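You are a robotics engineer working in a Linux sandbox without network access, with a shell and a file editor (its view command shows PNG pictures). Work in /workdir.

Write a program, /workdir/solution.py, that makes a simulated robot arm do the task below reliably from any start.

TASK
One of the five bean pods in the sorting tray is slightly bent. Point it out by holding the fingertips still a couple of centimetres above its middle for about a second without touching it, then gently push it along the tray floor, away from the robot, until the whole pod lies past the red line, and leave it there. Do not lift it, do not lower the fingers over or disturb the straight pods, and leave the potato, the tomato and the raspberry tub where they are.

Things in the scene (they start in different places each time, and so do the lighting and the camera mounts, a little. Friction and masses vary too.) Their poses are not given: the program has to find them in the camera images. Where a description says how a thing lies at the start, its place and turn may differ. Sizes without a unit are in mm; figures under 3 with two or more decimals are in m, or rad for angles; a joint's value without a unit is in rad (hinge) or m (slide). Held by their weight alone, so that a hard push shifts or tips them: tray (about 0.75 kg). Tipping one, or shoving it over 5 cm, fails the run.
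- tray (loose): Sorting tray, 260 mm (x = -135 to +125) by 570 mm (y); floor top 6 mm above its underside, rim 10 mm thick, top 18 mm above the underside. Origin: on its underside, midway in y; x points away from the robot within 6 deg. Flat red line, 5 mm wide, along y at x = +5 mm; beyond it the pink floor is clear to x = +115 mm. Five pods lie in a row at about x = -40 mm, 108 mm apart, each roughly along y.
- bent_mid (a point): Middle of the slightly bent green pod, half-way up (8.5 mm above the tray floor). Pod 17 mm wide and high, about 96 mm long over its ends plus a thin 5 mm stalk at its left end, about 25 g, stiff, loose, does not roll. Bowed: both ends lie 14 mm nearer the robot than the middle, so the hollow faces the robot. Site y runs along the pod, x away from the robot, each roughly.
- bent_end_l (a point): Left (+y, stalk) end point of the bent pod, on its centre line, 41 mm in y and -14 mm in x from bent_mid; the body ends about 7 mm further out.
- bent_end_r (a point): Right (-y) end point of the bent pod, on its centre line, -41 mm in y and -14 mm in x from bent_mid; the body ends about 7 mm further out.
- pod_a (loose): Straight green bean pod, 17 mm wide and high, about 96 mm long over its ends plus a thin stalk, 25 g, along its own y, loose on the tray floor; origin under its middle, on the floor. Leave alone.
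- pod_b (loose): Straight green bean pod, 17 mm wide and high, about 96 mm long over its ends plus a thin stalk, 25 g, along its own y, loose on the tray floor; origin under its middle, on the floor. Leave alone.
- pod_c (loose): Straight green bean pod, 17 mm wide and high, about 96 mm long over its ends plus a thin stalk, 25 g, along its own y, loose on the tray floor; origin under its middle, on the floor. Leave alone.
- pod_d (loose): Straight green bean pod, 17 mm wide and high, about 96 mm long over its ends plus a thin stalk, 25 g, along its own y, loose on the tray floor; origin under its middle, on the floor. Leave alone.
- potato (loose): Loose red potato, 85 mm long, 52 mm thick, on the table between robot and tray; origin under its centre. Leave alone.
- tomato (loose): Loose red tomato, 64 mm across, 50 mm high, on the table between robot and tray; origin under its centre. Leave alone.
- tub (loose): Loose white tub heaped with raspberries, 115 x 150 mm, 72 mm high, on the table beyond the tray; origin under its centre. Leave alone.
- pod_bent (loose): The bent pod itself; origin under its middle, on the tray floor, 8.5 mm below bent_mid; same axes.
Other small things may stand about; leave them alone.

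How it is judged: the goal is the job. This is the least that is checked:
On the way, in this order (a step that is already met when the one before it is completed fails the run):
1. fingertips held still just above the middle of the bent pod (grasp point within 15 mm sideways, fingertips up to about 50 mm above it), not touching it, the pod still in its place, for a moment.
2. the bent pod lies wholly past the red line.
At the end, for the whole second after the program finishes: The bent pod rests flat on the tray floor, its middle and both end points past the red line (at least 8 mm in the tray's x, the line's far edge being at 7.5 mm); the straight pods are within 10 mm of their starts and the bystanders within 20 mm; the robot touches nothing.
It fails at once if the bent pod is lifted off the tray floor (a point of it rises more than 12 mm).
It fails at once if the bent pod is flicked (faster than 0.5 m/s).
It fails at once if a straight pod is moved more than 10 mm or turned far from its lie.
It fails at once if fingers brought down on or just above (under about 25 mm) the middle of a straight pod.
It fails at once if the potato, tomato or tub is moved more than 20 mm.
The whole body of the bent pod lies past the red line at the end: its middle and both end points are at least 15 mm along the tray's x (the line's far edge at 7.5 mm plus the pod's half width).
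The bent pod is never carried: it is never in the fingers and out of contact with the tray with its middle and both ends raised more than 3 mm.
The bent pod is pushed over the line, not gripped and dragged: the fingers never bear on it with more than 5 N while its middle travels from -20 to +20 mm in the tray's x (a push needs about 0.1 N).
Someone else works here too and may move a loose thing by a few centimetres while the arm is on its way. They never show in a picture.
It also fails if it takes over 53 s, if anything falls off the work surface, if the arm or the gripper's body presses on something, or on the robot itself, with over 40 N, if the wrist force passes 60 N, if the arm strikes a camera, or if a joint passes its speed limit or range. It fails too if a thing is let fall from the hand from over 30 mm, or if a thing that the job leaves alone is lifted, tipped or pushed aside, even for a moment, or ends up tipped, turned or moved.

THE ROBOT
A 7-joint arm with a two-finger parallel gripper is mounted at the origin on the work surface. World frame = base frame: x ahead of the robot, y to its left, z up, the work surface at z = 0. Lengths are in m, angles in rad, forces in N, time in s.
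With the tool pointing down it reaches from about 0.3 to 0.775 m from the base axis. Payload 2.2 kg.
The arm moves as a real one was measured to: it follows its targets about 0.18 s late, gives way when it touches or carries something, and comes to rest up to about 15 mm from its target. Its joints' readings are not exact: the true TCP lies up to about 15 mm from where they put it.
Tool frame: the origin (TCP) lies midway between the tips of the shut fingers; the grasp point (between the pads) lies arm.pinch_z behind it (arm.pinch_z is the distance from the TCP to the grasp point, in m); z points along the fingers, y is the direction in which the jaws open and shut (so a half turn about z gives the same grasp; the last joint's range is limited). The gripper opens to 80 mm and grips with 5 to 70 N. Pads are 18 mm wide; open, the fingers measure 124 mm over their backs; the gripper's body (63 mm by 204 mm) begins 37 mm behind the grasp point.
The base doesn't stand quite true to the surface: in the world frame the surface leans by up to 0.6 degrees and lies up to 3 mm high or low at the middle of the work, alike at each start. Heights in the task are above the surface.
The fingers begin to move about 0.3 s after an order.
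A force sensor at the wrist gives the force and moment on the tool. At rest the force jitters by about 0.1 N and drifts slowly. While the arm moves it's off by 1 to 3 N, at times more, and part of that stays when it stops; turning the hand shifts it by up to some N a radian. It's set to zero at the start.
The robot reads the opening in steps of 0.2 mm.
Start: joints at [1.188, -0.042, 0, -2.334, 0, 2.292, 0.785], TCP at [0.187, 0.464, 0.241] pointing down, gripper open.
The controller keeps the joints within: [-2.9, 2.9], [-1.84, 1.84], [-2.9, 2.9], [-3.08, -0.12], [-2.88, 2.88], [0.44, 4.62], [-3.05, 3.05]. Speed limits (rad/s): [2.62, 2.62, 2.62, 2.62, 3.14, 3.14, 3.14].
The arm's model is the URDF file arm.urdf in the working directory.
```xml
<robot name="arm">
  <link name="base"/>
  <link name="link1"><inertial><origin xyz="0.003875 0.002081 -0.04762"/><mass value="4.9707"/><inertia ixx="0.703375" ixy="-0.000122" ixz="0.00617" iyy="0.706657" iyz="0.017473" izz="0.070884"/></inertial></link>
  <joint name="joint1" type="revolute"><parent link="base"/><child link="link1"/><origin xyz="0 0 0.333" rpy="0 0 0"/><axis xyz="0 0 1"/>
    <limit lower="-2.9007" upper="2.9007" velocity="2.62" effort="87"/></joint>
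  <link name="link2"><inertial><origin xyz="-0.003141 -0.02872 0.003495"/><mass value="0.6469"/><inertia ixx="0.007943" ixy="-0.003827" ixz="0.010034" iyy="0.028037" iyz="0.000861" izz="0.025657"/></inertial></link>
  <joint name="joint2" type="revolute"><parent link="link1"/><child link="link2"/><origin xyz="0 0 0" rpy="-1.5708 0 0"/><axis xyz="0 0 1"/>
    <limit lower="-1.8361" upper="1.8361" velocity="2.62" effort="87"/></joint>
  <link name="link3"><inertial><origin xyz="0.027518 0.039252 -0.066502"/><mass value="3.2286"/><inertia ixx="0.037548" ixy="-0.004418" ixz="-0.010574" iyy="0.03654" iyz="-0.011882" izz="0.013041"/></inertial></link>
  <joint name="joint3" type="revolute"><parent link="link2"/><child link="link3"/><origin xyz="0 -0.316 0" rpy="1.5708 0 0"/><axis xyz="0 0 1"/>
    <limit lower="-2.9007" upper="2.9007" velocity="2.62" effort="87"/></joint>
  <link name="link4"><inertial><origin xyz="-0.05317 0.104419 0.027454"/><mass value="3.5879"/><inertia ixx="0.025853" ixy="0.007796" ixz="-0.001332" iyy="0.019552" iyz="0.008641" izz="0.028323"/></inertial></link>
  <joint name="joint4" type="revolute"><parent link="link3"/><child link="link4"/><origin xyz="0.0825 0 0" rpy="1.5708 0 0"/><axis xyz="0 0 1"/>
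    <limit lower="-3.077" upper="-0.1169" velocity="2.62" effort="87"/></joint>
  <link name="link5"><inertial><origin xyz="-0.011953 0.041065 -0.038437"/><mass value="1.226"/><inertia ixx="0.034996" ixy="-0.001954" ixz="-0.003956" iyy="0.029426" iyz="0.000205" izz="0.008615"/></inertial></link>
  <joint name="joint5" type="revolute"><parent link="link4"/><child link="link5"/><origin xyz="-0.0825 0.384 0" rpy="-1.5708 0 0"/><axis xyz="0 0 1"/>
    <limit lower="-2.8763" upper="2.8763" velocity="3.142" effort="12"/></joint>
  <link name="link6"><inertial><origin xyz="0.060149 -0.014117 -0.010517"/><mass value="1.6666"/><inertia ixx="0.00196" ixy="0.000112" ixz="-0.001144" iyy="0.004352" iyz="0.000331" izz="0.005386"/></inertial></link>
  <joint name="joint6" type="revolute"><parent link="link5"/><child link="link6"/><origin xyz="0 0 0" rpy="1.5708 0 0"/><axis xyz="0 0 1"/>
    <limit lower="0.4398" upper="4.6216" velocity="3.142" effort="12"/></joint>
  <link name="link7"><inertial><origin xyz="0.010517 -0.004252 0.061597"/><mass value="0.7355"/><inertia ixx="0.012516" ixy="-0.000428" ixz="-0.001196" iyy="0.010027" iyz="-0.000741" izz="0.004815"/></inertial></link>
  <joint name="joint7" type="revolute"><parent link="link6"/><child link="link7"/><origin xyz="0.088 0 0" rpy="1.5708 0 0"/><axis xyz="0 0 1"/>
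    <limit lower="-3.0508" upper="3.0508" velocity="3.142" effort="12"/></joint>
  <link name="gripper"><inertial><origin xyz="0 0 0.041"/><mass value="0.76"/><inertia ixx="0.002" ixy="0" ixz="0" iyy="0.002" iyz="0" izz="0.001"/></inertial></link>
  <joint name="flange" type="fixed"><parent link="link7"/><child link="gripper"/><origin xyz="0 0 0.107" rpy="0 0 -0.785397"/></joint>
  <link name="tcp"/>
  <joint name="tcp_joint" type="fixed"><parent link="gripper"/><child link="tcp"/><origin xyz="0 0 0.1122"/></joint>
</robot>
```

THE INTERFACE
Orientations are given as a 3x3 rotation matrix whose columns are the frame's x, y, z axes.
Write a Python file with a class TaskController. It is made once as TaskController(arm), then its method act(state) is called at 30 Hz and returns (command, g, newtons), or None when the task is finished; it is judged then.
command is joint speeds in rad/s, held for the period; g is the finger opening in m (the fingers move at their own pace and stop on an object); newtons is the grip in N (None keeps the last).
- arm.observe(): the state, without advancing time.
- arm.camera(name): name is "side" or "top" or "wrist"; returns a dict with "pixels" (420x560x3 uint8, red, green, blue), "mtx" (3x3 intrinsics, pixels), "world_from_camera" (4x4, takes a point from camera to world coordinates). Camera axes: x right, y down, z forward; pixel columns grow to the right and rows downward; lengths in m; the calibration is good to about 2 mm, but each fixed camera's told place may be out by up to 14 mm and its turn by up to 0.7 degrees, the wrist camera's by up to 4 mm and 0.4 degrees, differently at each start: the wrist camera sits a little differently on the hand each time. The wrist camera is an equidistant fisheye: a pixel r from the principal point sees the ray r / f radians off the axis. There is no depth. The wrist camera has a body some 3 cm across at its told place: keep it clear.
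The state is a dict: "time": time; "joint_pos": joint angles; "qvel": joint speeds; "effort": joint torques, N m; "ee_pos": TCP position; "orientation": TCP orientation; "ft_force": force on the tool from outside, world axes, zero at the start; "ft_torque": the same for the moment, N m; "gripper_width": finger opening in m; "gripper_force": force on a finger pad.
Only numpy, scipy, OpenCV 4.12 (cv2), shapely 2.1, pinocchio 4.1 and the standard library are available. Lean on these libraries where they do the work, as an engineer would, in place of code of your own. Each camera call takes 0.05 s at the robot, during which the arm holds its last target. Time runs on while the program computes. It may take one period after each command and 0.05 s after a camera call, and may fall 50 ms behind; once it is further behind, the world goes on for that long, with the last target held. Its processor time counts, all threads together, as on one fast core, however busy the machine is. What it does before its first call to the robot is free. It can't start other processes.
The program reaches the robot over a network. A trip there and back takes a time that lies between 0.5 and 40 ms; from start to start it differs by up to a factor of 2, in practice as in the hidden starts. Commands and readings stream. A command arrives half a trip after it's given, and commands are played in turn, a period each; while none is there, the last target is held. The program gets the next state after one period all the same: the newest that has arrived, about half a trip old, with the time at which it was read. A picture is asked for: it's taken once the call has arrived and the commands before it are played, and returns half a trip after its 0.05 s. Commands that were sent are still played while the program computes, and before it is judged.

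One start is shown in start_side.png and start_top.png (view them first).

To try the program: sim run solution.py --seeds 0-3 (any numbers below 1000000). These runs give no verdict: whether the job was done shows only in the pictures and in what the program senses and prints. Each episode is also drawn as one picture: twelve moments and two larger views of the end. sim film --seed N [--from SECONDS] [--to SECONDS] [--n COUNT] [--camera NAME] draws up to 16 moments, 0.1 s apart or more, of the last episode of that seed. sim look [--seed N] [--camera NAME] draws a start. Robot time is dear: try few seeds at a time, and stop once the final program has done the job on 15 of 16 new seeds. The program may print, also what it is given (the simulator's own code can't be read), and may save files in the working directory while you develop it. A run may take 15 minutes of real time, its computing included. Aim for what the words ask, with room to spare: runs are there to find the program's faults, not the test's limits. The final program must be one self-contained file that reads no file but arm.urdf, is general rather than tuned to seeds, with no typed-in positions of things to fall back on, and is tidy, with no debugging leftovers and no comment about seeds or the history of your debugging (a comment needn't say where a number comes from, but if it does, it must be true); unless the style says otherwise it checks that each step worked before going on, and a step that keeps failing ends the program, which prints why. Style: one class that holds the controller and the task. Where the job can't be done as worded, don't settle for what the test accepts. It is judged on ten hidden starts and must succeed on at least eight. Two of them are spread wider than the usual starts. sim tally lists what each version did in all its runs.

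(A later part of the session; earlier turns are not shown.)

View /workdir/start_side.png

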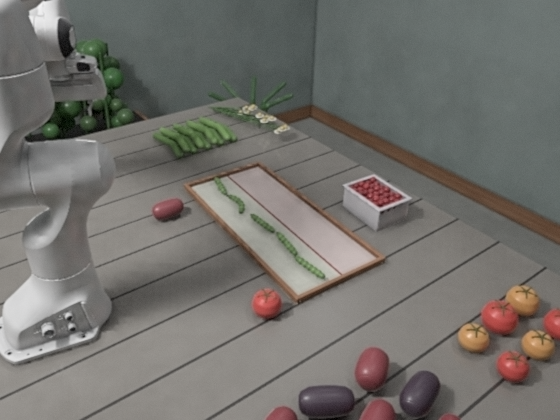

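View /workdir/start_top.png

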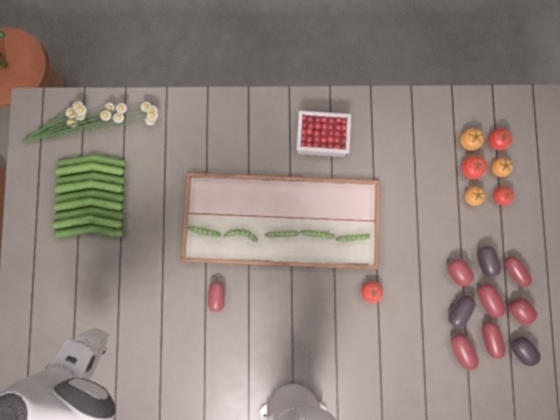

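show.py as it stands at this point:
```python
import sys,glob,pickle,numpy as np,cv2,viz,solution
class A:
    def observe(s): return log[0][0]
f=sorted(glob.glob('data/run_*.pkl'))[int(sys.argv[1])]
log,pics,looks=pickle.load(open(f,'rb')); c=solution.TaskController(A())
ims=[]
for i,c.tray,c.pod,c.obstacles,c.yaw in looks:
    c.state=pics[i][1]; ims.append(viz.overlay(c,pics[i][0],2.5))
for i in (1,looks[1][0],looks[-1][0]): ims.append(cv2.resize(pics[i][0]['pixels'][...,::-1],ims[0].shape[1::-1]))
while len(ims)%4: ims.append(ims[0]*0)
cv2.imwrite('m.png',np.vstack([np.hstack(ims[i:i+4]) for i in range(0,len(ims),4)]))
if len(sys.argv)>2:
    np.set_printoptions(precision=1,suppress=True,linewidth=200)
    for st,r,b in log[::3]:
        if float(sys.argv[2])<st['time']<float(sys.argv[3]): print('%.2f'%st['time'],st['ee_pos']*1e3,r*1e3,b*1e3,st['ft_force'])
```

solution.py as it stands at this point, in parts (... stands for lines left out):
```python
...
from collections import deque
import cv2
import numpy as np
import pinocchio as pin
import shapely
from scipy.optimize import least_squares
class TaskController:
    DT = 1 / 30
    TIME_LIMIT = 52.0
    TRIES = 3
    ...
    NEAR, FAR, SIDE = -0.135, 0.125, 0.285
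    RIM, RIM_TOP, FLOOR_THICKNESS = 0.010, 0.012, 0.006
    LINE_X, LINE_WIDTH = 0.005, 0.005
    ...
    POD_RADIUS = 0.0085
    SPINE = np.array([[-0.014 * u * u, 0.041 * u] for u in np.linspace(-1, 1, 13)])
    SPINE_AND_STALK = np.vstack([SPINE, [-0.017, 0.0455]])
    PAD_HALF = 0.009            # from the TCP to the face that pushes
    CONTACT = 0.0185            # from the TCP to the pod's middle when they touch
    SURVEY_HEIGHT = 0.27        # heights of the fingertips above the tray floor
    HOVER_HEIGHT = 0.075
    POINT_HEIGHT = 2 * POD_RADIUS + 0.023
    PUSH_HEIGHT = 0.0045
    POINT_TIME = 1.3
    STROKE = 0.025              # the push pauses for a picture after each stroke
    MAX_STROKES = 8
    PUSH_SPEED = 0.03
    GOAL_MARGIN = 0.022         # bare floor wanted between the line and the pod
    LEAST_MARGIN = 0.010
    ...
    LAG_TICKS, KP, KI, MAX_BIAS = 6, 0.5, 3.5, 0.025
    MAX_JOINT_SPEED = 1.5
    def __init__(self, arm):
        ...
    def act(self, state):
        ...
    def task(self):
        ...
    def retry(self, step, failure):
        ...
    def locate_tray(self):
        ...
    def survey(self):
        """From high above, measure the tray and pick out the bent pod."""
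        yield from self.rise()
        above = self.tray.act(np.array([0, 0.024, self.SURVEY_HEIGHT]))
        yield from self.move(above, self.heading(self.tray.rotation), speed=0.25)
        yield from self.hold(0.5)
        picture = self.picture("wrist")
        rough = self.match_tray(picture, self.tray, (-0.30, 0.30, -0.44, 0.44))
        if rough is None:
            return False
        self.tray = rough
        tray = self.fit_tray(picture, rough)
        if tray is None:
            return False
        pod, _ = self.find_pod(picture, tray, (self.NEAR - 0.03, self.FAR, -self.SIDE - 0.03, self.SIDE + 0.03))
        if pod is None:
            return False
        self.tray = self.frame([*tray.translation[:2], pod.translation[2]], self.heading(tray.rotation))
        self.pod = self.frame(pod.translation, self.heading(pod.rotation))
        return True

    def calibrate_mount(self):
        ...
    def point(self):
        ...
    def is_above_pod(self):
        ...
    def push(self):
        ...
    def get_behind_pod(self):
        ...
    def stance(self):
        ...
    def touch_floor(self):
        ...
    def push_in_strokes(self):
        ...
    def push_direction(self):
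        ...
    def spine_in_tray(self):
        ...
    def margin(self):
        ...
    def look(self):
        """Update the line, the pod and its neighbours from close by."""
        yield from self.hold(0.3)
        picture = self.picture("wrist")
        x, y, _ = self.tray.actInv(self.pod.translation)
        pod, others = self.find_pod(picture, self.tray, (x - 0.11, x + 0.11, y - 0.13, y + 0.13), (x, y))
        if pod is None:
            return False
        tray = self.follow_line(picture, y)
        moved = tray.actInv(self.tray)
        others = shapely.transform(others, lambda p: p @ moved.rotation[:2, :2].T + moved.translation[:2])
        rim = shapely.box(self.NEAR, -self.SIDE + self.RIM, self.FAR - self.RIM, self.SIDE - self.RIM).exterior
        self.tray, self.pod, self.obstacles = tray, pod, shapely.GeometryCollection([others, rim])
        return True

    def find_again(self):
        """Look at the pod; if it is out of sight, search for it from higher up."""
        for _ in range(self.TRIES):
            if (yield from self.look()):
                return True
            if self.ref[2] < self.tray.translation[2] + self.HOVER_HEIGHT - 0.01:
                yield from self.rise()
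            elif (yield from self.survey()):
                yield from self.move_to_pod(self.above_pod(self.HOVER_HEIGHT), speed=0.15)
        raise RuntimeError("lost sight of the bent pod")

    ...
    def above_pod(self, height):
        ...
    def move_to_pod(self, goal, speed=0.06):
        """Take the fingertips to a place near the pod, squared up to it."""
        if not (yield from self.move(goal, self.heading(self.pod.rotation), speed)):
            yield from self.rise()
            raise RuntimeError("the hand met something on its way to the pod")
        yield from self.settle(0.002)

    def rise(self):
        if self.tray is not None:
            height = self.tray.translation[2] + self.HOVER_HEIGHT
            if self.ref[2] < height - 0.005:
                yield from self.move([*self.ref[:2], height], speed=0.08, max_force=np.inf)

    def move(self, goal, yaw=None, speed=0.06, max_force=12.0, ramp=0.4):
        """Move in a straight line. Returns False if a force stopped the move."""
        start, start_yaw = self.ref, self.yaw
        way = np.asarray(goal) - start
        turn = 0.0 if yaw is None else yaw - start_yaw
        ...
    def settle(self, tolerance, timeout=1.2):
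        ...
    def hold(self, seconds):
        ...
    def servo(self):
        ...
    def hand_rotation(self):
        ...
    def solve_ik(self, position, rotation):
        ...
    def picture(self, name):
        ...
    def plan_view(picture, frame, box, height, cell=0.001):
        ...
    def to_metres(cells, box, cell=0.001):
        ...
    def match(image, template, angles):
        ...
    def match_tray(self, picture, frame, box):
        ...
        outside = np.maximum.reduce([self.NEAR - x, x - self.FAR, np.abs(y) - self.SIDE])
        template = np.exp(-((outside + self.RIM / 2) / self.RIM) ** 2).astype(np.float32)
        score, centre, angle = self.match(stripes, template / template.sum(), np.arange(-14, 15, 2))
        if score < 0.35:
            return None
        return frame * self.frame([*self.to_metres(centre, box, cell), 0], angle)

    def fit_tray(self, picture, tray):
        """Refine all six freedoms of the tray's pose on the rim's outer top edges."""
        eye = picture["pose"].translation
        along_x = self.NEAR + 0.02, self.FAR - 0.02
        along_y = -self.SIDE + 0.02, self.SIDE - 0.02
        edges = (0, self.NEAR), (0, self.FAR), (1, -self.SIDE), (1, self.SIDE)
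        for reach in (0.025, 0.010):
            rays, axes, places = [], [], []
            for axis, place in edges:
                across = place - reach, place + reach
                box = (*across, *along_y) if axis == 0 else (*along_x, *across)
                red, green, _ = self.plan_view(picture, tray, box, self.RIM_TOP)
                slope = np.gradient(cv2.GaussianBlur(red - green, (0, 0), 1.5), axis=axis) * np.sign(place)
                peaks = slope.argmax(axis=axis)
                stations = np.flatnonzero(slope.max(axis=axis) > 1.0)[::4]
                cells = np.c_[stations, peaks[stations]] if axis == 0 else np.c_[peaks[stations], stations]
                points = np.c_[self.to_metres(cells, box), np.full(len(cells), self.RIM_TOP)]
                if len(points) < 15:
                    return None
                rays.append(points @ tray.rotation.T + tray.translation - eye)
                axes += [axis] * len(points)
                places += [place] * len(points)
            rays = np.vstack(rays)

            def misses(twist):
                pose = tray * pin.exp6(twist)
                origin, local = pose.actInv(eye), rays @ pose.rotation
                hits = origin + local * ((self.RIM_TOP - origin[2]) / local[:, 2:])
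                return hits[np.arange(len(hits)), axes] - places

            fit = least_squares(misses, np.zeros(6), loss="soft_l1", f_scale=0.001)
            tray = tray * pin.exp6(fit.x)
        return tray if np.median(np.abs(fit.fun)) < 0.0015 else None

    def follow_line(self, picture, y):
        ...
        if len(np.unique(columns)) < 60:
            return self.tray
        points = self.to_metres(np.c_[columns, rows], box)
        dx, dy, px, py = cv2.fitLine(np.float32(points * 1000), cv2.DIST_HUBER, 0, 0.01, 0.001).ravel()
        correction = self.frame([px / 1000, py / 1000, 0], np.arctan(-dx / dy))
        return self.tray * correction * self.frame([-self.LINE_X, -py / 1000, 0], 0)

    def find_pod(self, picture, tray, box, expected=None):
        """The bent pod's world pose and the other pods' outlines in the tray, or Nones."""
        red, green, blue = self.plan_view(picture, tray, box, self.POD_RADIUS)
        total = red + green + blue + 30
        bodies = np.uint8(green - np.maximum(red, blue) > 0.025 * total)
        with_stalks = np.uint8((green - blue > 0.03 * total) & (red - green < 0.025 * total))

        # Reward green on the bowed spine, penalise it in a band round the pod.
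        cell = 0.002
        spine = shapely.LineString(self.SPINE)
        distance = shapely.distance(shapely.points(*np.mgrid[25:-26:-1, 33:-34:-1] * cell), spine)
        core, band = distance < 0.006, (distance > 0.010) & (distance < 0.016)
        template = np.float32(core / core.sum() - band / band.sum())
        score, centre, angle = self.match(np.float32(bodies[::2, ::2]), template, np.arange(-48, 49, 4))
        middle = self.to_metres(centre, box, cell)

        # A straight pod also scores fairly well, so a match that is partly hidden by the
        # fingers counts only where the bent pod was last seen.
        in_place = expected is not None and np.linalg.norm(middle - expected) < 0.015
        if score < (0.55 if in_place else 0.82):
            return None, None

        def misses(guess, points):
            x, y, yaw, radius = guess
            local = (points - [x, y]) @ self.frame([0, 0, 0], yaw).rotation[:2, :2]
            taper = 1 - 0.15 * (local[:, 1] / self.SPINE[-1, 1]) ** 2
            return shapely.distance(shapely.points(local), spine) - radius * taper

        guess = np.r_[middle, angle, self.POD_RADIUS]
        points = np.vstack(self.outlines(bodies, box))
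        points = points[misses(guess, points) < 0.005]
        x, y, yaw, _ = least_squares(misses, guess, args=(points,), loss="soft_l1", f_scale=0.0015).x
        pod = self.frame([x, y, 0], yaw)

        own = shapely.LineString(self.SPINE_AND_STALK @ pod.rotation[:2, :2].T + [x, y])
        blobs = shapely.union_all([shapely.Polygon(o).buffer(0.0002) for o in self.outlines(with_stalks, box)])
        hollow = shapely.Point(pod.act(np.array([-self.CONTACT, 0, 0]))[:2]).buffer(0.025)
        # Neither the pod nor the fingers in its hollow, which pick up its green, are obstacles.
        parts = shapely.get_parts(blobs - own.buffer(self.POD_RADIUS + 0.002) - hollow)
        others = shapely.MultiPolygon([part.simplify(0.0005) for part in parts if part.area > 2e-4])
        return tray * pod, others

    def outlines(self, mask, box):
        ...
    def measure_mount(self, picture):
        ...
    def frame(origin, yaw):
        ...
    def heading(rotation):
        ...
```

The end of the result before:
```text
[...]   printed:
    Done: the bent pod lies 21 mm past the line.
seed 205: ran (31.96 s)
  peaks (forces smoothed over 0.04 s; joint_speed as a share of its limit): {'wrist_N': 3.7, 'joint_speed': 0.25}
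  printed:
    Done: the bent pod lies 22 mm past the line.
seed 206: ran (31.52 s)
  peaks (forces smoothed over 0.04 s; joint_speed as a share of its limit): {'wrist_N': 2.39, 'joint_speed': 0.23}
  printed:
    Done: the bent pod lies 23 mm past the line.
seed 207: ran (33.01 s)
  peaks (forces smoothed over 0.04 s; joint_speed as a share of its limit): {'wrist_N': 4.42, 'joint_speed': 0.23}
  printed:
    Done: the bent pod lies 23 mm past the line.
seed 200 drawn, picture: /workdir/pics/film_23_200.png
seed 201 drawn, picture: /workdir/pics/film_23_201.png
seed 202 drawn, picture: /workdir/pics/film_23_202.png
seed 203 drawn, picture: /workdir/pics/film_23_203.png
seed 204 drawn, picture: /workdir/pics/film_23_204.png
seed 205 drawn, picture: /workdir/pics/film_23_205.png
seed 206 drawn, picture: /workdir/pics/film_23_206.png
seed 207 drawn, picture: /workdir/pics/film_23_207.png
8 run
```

```bash
cd /workdir; cat > ends.py <<'E'
import sys,glob,cv2,numpy as np
o=[]
for s in range(int(sys.argv[1]),int(sys.argv[2])+1):
    im=cv2.imread(sorted(glob.glob(f'pics/film_*_{s}.png'))[-1])
    o.append(np.hstack([np.vstack([im[:225,:300],im[450:675,900:]]),im[675:,:600]]))
cv2.imwrite('m.png',np.vstack([np.hstack(o[i:i+2]) for i in range(0,len(o),2)]))
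E
python3 ends.py 200 207
```

View /workdir/m.png

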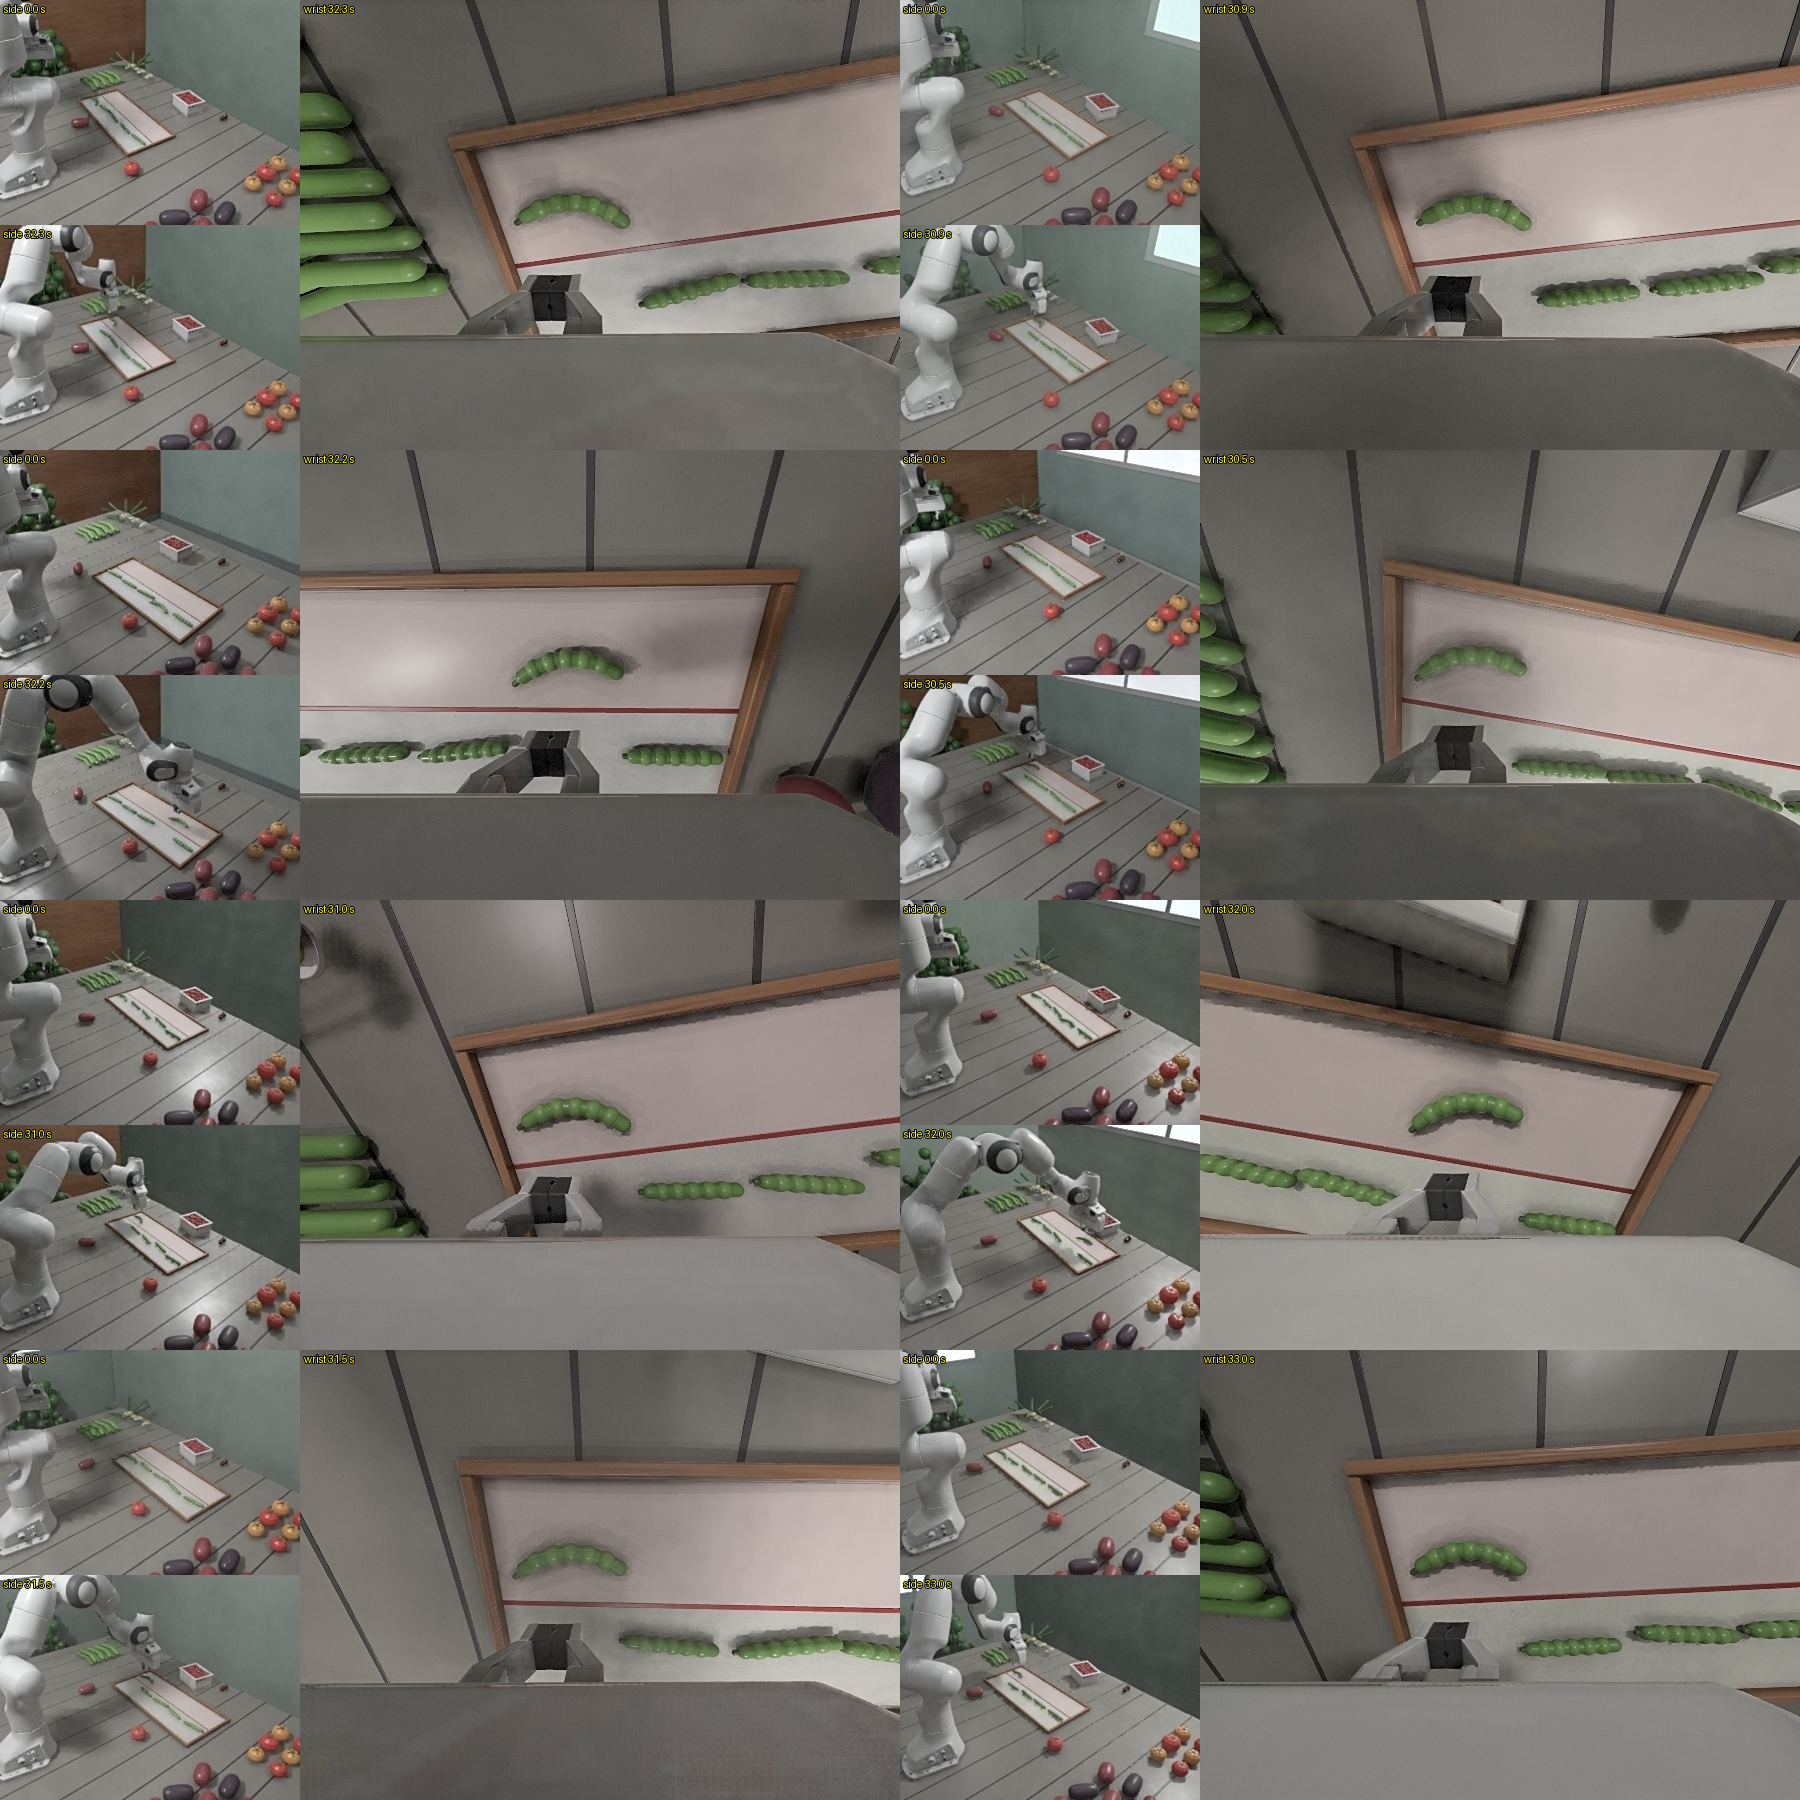

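```bash
cd /workdir; cat solution.py tail.py > dev.py; sim run dev.py --seeds 204; python3 show.py -1 15 19.5; sim film --seed 204 --from 9 --to 20 --n 6 --camera side
```

```text
seed 204: ran (33.65 s, 0.07 s of it while the program computed)
  peaks (forces smoothed over 0.04 s; joint_speed as a share of its limit): {'wrist_N': 1.82, 'joint_speed': 0.26}
  printed:
    0.0 match_tray 0.76 [640.  70.   6.]
    3.9 match_tray 0.76 [647.7  65.5   6. ]
    3.9 fit (array([645.4,  71.6,  10.6]), array([-1.1, -1.9, -2.7]))
    7.6 mount 0.59 [0.4 0.1 0.3]
    8.0 look 0.98 pod [-42.1 227.4] -6.7 tcp [ 3.9 -8.  75.4] clr -8.1 dir 0
    10.3 look 0.96 pod [-42.4 227.4] -7.8 tcp [ 2.8  1.4 40.1] clr -8.3 dir 0
    11.9 look 0.97 pod [-42.4 227.3] -8.0 tcp [ 2.8  1.6 40.1] clr -8.2 dir 0
    14.6 look 0.98 pod [-42.9 229.2] -7.2 tcp [-32.    2.6  39.7] clr -8.5 dir -26
    18.6 touch True dz 6.8
    18.9 look 0.98 pod [-40.1 228.7] -6.9 tcp [-21.7   2.2   4.3] clr -8.5 dir -27
    21.7 look 0.98 pod [-17.4 218.5] -8.5 tcp [-18.7  -0.3   4.3] clr 0.4 dir -25
    23.5 look 0.99 pod [  7.1 211.6] -8.5 tcp [-18.3  -0.4   4.1] clr 7.3 dir -17
    25.2 look 0.98 pod [ 31.7 210.6] -9.5 tcp [-18.2   0.7   4. ] clr 8.2 dir -1
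    27.1 look 0.99 pod [ 57.1 209.3] -9.9 tcp [-17.5   1.7   4.2] clr 9.4 dir 0
    27.1 push z 3.6..6.0 F [0.6 0.7 0.9]
    29.7 look 0.98 pod [ 57.7 208.2] -10.0 tcp [-32.5   1.   75.8] clr 10.5 dir 0
    Done: the bent pod lies 21 mm past the line.
        [645.5  71.8  10.6] [-40.8 218.6] [-220.4  -48.7 -105.2  -33.1   -3.1  -46.8  105.   -40.2]
        [645.9  71.3  10.4] [ 58.6 202. ] [-220.2  -48.6 -105.   -33.1   -2.7  -46.8  105.1  -40.1]
seed 204 drawn, picture: /workdir/pics/film_24_204.png
1 run
15.06 [581.4 309.9  44. ] [581.4 309.9  38.4] [ 7.4  0.9 -0.1] [-0.2  0.1 -0.1]
15.16 [580.9 309.6  42.7] [581.4 309.9  35.5] [ 7.5  0.9 -0.5] [-0.1  0.2 -0.1]
15.26 [580.4 309.4  40.1] [581.4 309.9  32.6] [ 7.8  1.1 -1.1] [-0.6  0.3  0.7]
15.36 [580.2 309.2  36.5] [581.4 309.9  29.7] [ 8.2  1.3 -1.5] [-0.9 -0.7 -0.2]
15.46 [580.3 309.3  32.6] [581.4 309.9  26.9] [ 8.6  1.5 -1.6] [-0.4 -0.2 -0. ]
15.56 [580.7 309.5  29. ] [581.4 309.9  24. ] [ 8.9  1.7 -1.4] [-0.1 -0.1 -0.1]
15.66 [581.1 309.7  26. ] [581.4 309.9  21.2] [ 9.   1.7 -1.1] [-0.1 -0.1 -0.1]
15.76 [581.4 309.9  23.6] [581.4 309.9  19.2] [ 9.   1.8 -0.9] [ 0.1 -0.1  0.2]
15.86 [581.6 310.   21.4] [581.4 309.9  18.7] [ 8.9  1.7 -0.9] [0.1 0.  0.4]
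15.96 [581.5 310.   19.5] [581.4 309.9  18.7] [ 8.9  1.7 -1.1] [ 0.5 -0.2 -0.1]
16.06 [581.5 309.9  18.2] [581.4 309.9  18.7] [ 8.8  1.7 -1. ] [ 0.1 -0.2 -0.1]
16.16 [581.5 310.   17.7] [581.4 309.9  18.7] [ 8.8  1.6 -0.7] [ 0.2 -0.2 -0. ]
16.26 [581.8 310.1  17.9] [581.4 309.9  18.2] [ 8.7  1.6 -0.4] [-0.1 -0.1  0.1]
16.36 [582.  310.2  18.2] [581.4 309.9  17.2] [ 8.5  1.5 -0.2] [ 0.3 -0.   0.2]
16.46 [582.  310.2  18.2] [581.4 309.9  16.2] [ 8.2  1.4 -0.1] [ 0.1 -0.2  0.2]
16.56 [582.  310.2  18. ] [581.4 309.9  15.2] [ 8.   1.3 -0.3] [ 0.1 -0.3  0.2]
16.66 [581.8 310.1  17.4] [581.4 309.9  14.2] [ 7.8  1.2 -0.7] [-0.2 -0.3  0.2]
16.76 [581.6 310.   16.1] [581.4 309.9  13.2] [ 7.7  1.1 -1.1] [-0.2 -0.  -0.1]
16.86 [581.4 309.9  14.3] [581.4 309.9  12.2] [ 7.7  1.1 -1.2] [-0.  -0.1  0.1]
16.96 [581.1 309.7  12.7] [581.4 309.9  11.2] [ 7.7  1.1 -1.1] [ 0.1 -0.   0.6]
17.06 [580.9 309.6  11.6] [581.4 309.9  10.2] [ 7.9  1.2 -0.9] [-0.1 -0.1  1. ]
17.16 [581.  309.7  11.5] [581.  309.6  11.5] [ 7.9  1.2 -0.9] [-0.8 -0.4  1.4]
17.26 [581.  309.7  11.5] [581.4 309.5  11.7] [ 7.9  1.2 -0.9] [-1.  -0.6  1.4]
17.36 [581.  309.7  11.5] [582.4 309.2  12.1] [ 7.8  1.2 -1. ] [-1.  -0.4  1.3]
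17.46 [581.  309.6  11.6] [583.7 308.8  12.7] [ 7.9  1.2 -0.9] [-0.9 -0.2  1.1]
17.56 [581.6 309.5  11.9] [585.  308.5  13.2] [ 8.2  1.1 -0.9] [0.  0.  0.1]
17.66 [583.1 309.2  12.5] [586.3 308.1  13.7] [ 8.4  0.9 -0.8] [ 0.2 -0.   0.2]
17.76 [585.1 308.6  13.3] [587.6 307.7  14.3] [ 8.5  0.9 -0.8] [ 0.4  0.4 -0.1]
17.86 [587.  308.   13.8] [588.9 307.4  14.8] [ 8.3  0.9 -0.8] [ 0.3  0.1 -0. ]
17.96 [588.4 307.7  14.1] [590.2 307.   15.4] [ 8.1  0.9 -0.8] [-0.1  0.2 -0.2]
18.06 [589.5 307.6  14.4] [591.3 306.7  15.8] [ 7.8  0.9 -0.7] [ 0.2  0.  -0.1]
18.16 [590.5 307.6  14.8] [591.7 306.6  16. ] [ 7.7  0.7 -0.5] [-0.  -0.2 -0.3]
18.26 [591.5 307.4  15.3] [591.7 306.6  16. ] [ 7.6  0.5 -0.3] [-0.1 -0.4  0.1]
18.36 [592.2 307.2  15.7] [591.7 306.6  16. ] [ 7.5  0.3 -0.2] [-0.  -0.2  0.3]
18.46 [592.5 306.8  15.8] [591.7 306.6  16. ] [ 7.3  0.1 -0.1] [-0.1 -0.1  0.1]
18.56 [592.5 306.7  15.8] [591.7 306.6  16. ] [ 7.   0.1 -0.1] [ 0.  -0.2 -0.1]
18.66 [592.5 306.7  15.8] [591.7 306.6  16. ] [ 7.   0.1 -0.1] [-0.  -0.1 -0. ]
18.76 [592.5 306.7  15.8] [591.7 306.6  16. ] [ 7.   0.1 -0.1] [ 0.1 -0.2  0. ]
18.86 [592.5 306.7  15.8] [591.7 306.6  16. ] [ 7.   0.1 -0.1] [-0.  -0.2 -0.2]
19.01 [592.5 306.7  15.8] [591.8 306.6  16. ] [6.7 0.  0. ] [-0.  -0.1  0. ]
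19.11 [592.5 306.7  15.8] [592.2 306.4  16. ] [6.4 0.  0.1] [ 0.1 -0.2 -0.1]
19.21 [592.5 306.7  15.8] [593.3 305.8  16. ] [ 6.2 -0.   0.2] [ 0.1 -0.3 -0.1]
19.31 [592.6 306.7  15.8] [594.6 305.1  16. ] [ 6.  -0.1  0.2] [-0.  -0.1 -0. ]
19.41 [592.7 306.4  15.8] [595.9 304.5  16. ] [ 6.1 -0.3  0.3] [-0.3  0.  -0.1]
picture: /workdir/pics/part_0_204.png
```

```bash
cd /workdir; python3 - <<'E'
s=open('solution.py').read()
def rep(a,b):
    global s
    assert s.count(a)==1,a
    s=s.replace(a,b)
rep('''        self.tray = self.frame([*tray.translation[:2], pod.translation[2]], self.heading(tray.rotation))
        self.pod = self.frame(pod.translation, self.heading(pod.rotation))
''','''        # The tilt that the fit finds is mostly the hand's own, so the frames are kept level.
        self.tray = self.frame(tray.translation, self.heading(tray.rotation))
        self.pod = self.tray * tray.actInv(pod)
''')
rep('''        tray = self.follow_line(picture, y)
''','''        tray = self.follow_line(picture, y)
        if abs(y) > 0.16 and self.is_hovering():
            tray = self.follow_end(picture, tray, np.sign(y) * self.SIDE)
''')
rep('''            if self.ref[2] < self.tray.translation[2] + self.HOVER_HEIGHT - 0.01:
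''','''            if not self.is_hovering():
''')
rep('''    def rise(self):
        if self.tray is not None:
            height = self.tray.translation[2] + self.HOVER_HEIGHT
            if self.ref[2] < height - 0.005:
                yield from self.move([*self.ref[:2], height], speed=0.08, max_force=np.inf)
''','''    def is_hovering(self):
        return self.ref[2] > self.tray.translation[2] + self.HOVER_HEIGHT - 0.01

    def rise(self):
        if self.tray is not None and not self.is_hovering():
            height = self.tray.translation[2] + self.HOVER_HEIGHT
            yield from self.move([*self.ref[:2], height], speed=0.08, max_force=np.inf)
''')
rep('''        along_x = self.NEAR + 0.02, self.FAR - 0.02
        along_y = -self.SIDE + 0.02, self.SIDE - 0.02
''','')
a=s.index("                across = place - reach"); b=s.index("                if len(points) < 15:")
s=s[:a]+"                points = self.rim_edge(picture, tray, axis, place, reach)\n"+s[b:]
rep('''    def fit_tray(self''','''    def rim_edge(self, picture, tray, axis, place, reach):
        """Points, in the tray frame, on the rim's outer top edge near x or y (axis) = place."""
        across = place - reach, place + reach
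        if axis == 0:
            box = (*across, -self.SIDE + 0.02, self.SIDE - 0.02)
        else:
            box = (self.NEAR + 0.02, self.FAR - 0.02, *across)
        red, green, _ = self.plan_view(picture, tray, box, self.RIM_TOP)
        slope = np.gradient(cv2.GaussianBlur(red - green, (0, 0), 1.5), axis=axis) * np.sign(place)
        stations = np.flatnonzero(slope.max(axis=axis) > 1.0)[::4]
        peaks = slope.argmax(axis=axis)[stations]
        cells = np.c_[stations, peaks] if axis == 0 else np.c_[peaks, stations]
        return np.c_[self.to_metres(cells, box), np.full(len(cells), self.RIM_TOP)]

    def fit_tray(self''')
rep('''    def find_pod(self''','''    def follow_end(self, picture, tray, place):
        """The tray frame, slid along y onto the end rim if enough of that is in view."""
        points = self.rim_edge(picture, tray, 1, place, 0.025)
        if len(points) < 15:
            return tray
        return tray * self.frame([0, np.median(points[:, 1]) - place, 0], 0)

    def find_pod(self''')
open('solution.py','w').write(s)
E
cat solution.py tail.py > dev.py; sim run dev.py --seeds 204,203;  python3 show.py -1
```

View /workdir/m.png

```text
seed 204: ran (34.32 s, 0.11 s of it while the program computed)
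  peaks (forces smoothed over 0.04 s; joint_speed as a share of its limit): {'wrist_N': 2.9, 'joint_speed': 0.25}
  printed:
    0.0 match_tray 0.76 [640.  70.   6.]
    3.9 match_tray 0.76 [647.7  65.5   6. ]
    3.9 fit (array([645.4,  71.6,  10.6]), array([-1.1, -1.9, -2.7]))
    7.7 mount 0.59 [0.4 0.1 0.3]
    8.0 look 0.99 pod [-40.4 218.3] -6.3 tcp [ 0.9 -7.2 75.4] clr 1.1 dir 0
    10.6 look 0.98 pod [-40.2 218.8] -6.8 tcp [ 1.5  0.1 38.8] clr 0.5 dir 0
    12.2 look 0.99 pod [-40.2 218.9] -6.7 tcp [ 1.5  0.  38.8] clr 0.4 dir 0
    14.9 look 0.99 pod [-40.6 220.4] -7.1 tcp [-31.3   1.1  39.6] clr -1.2 dir -17
    19.4 touch True dz 1.1
    19.7 look 0.99 pod [-40.1 220.5] -6.8 tcp [-20.4   1.1   4.2] clr -1.2 dir -19
    22.4 look 0.99 pod [-16.  213.5] -7.8 tcp [-18.6  -0.3   4.2] clr 5.6 dir -17
    24.2 look 0.98 pod [  8.4 212.4] -7.3 tcp [-18.3   0.4   4.1] clr 6.8 dir -2
    25.9 look 0.98 pod [ 33.6 211.5] -8.5 tcp [-18.2   1.5   4. ] clr 7.5 dir 1
    27.7 look 0.99 pod [ 57.  210.4] -9.1 tcp [-17.5   2.    4.3] clr 8.4 dir -1
    27.7 push z 3.4..6.6 F [0.8 0.7 1. ]
    30.3 look 0.98 pod [ 58.1 210.6] -10.0 tcp [-32.8   0.9  75.9] clr 8.1 dir -1
    Done: the bent pod lies 21 mm past the line.
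        [645.4  71.3  10.7] [-40.8 218.9] [-220.3  -48.7 -104.9  -33.1   -2.7  -46.9  105.5  -40.2]
        [646.   71.5  10.5] [ 58.7 210.7] [-220.3  -48.5 -104.8  -32.9   -3.2  -46.8  105.2  -40. ]
seed 203: ran (33.99 s, 0.08 s of it while the program computed)
  peaks (forces smoothed over 0.04 s; joint_speed as a share of its limit): {'wrist_N': 3.47, 'joint_speed': 0.27}
  printed:
    0.0 match_tray 0.78 [604.  90.   6.]
    3.7 match_tray 0.74 [622.9  57.3   6. ]
    3.7 fit (array([620.6,  61.4,   8.5]), array([-1.1, -2.2, -2.8]))
    7.5 mount 0.65 [ 0.  -2.  -0.5]
    7.8 look 0.98 pod [-36.1 213.8] 11.2 tcp [ 1.2 -7.6 74.8] clr 5.8 dir 0
    10.3 look 0.98 pod [-35.8 214.7] 11.3 tcp [ 1.2 -0.8 39. ] clr 6.4 dir 0
    11.9 look 0.99 pod [-35.8 214.8] 11.4 tcp [ 1.2 -1.  39. ] clr 6.5 dir 0
    14.6 look 0.98 pod [-36.6 215.6] 11.5 tcp [-30.6   2.   39.9] clr 6.2 dir -1
    18.9 touch True dz 2.1
    19.2 look 0.9 pod [-35.3 215.7] 11.6 tcp [-21.1   0.9   4.2] clr 4.5 dir -1
    22.0 look 0.89 pod [-11.9 216.7] 10.5 tcp [-18.   -0.5   4.1] clr 8.1 dir 2
    23.8 look 0.88 pod [ 12.3 217.7] 11.0 tcp [-17.5  -1.2   4. ] clr 7.3 dir 1
    25.5 look 0.89 pod [ 36.  219.2] 11.5 tcp [-17.3  -2.    4.1] clr 6.2 dir 1
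    27.4 look 0.9 pod [ 63.8 219.9] 11.8 tcp [-17.4  -3.1   4. ] clr 5.6 dir -0
    27.4 push z 3.6..5.9 F [0.7 0.6 0.8]
    30.0 look 0.98 pod [ 64.6 222.5] 12.2 tcp [-32.6  -1.8  75.8] clr 3.2 dir -0
    Done: the bent pod lies 22 mm past the line.
        [620.7  61.3   8.5] [-36.7 214.3] [-213.3  -43.1 -103.4  -36.6   55.9  -38.5]
        [620.5  62.5   8.5] [ 66.8 221.1] [-212.5  -43.1 -103.4  -36.6   55.6  -38.5]
seed 203 drawn, picture: /workdir/pics/film_26_203.png
seed 204 drawn, picture: /workdir/pics/film_26_204.png
2 run
```

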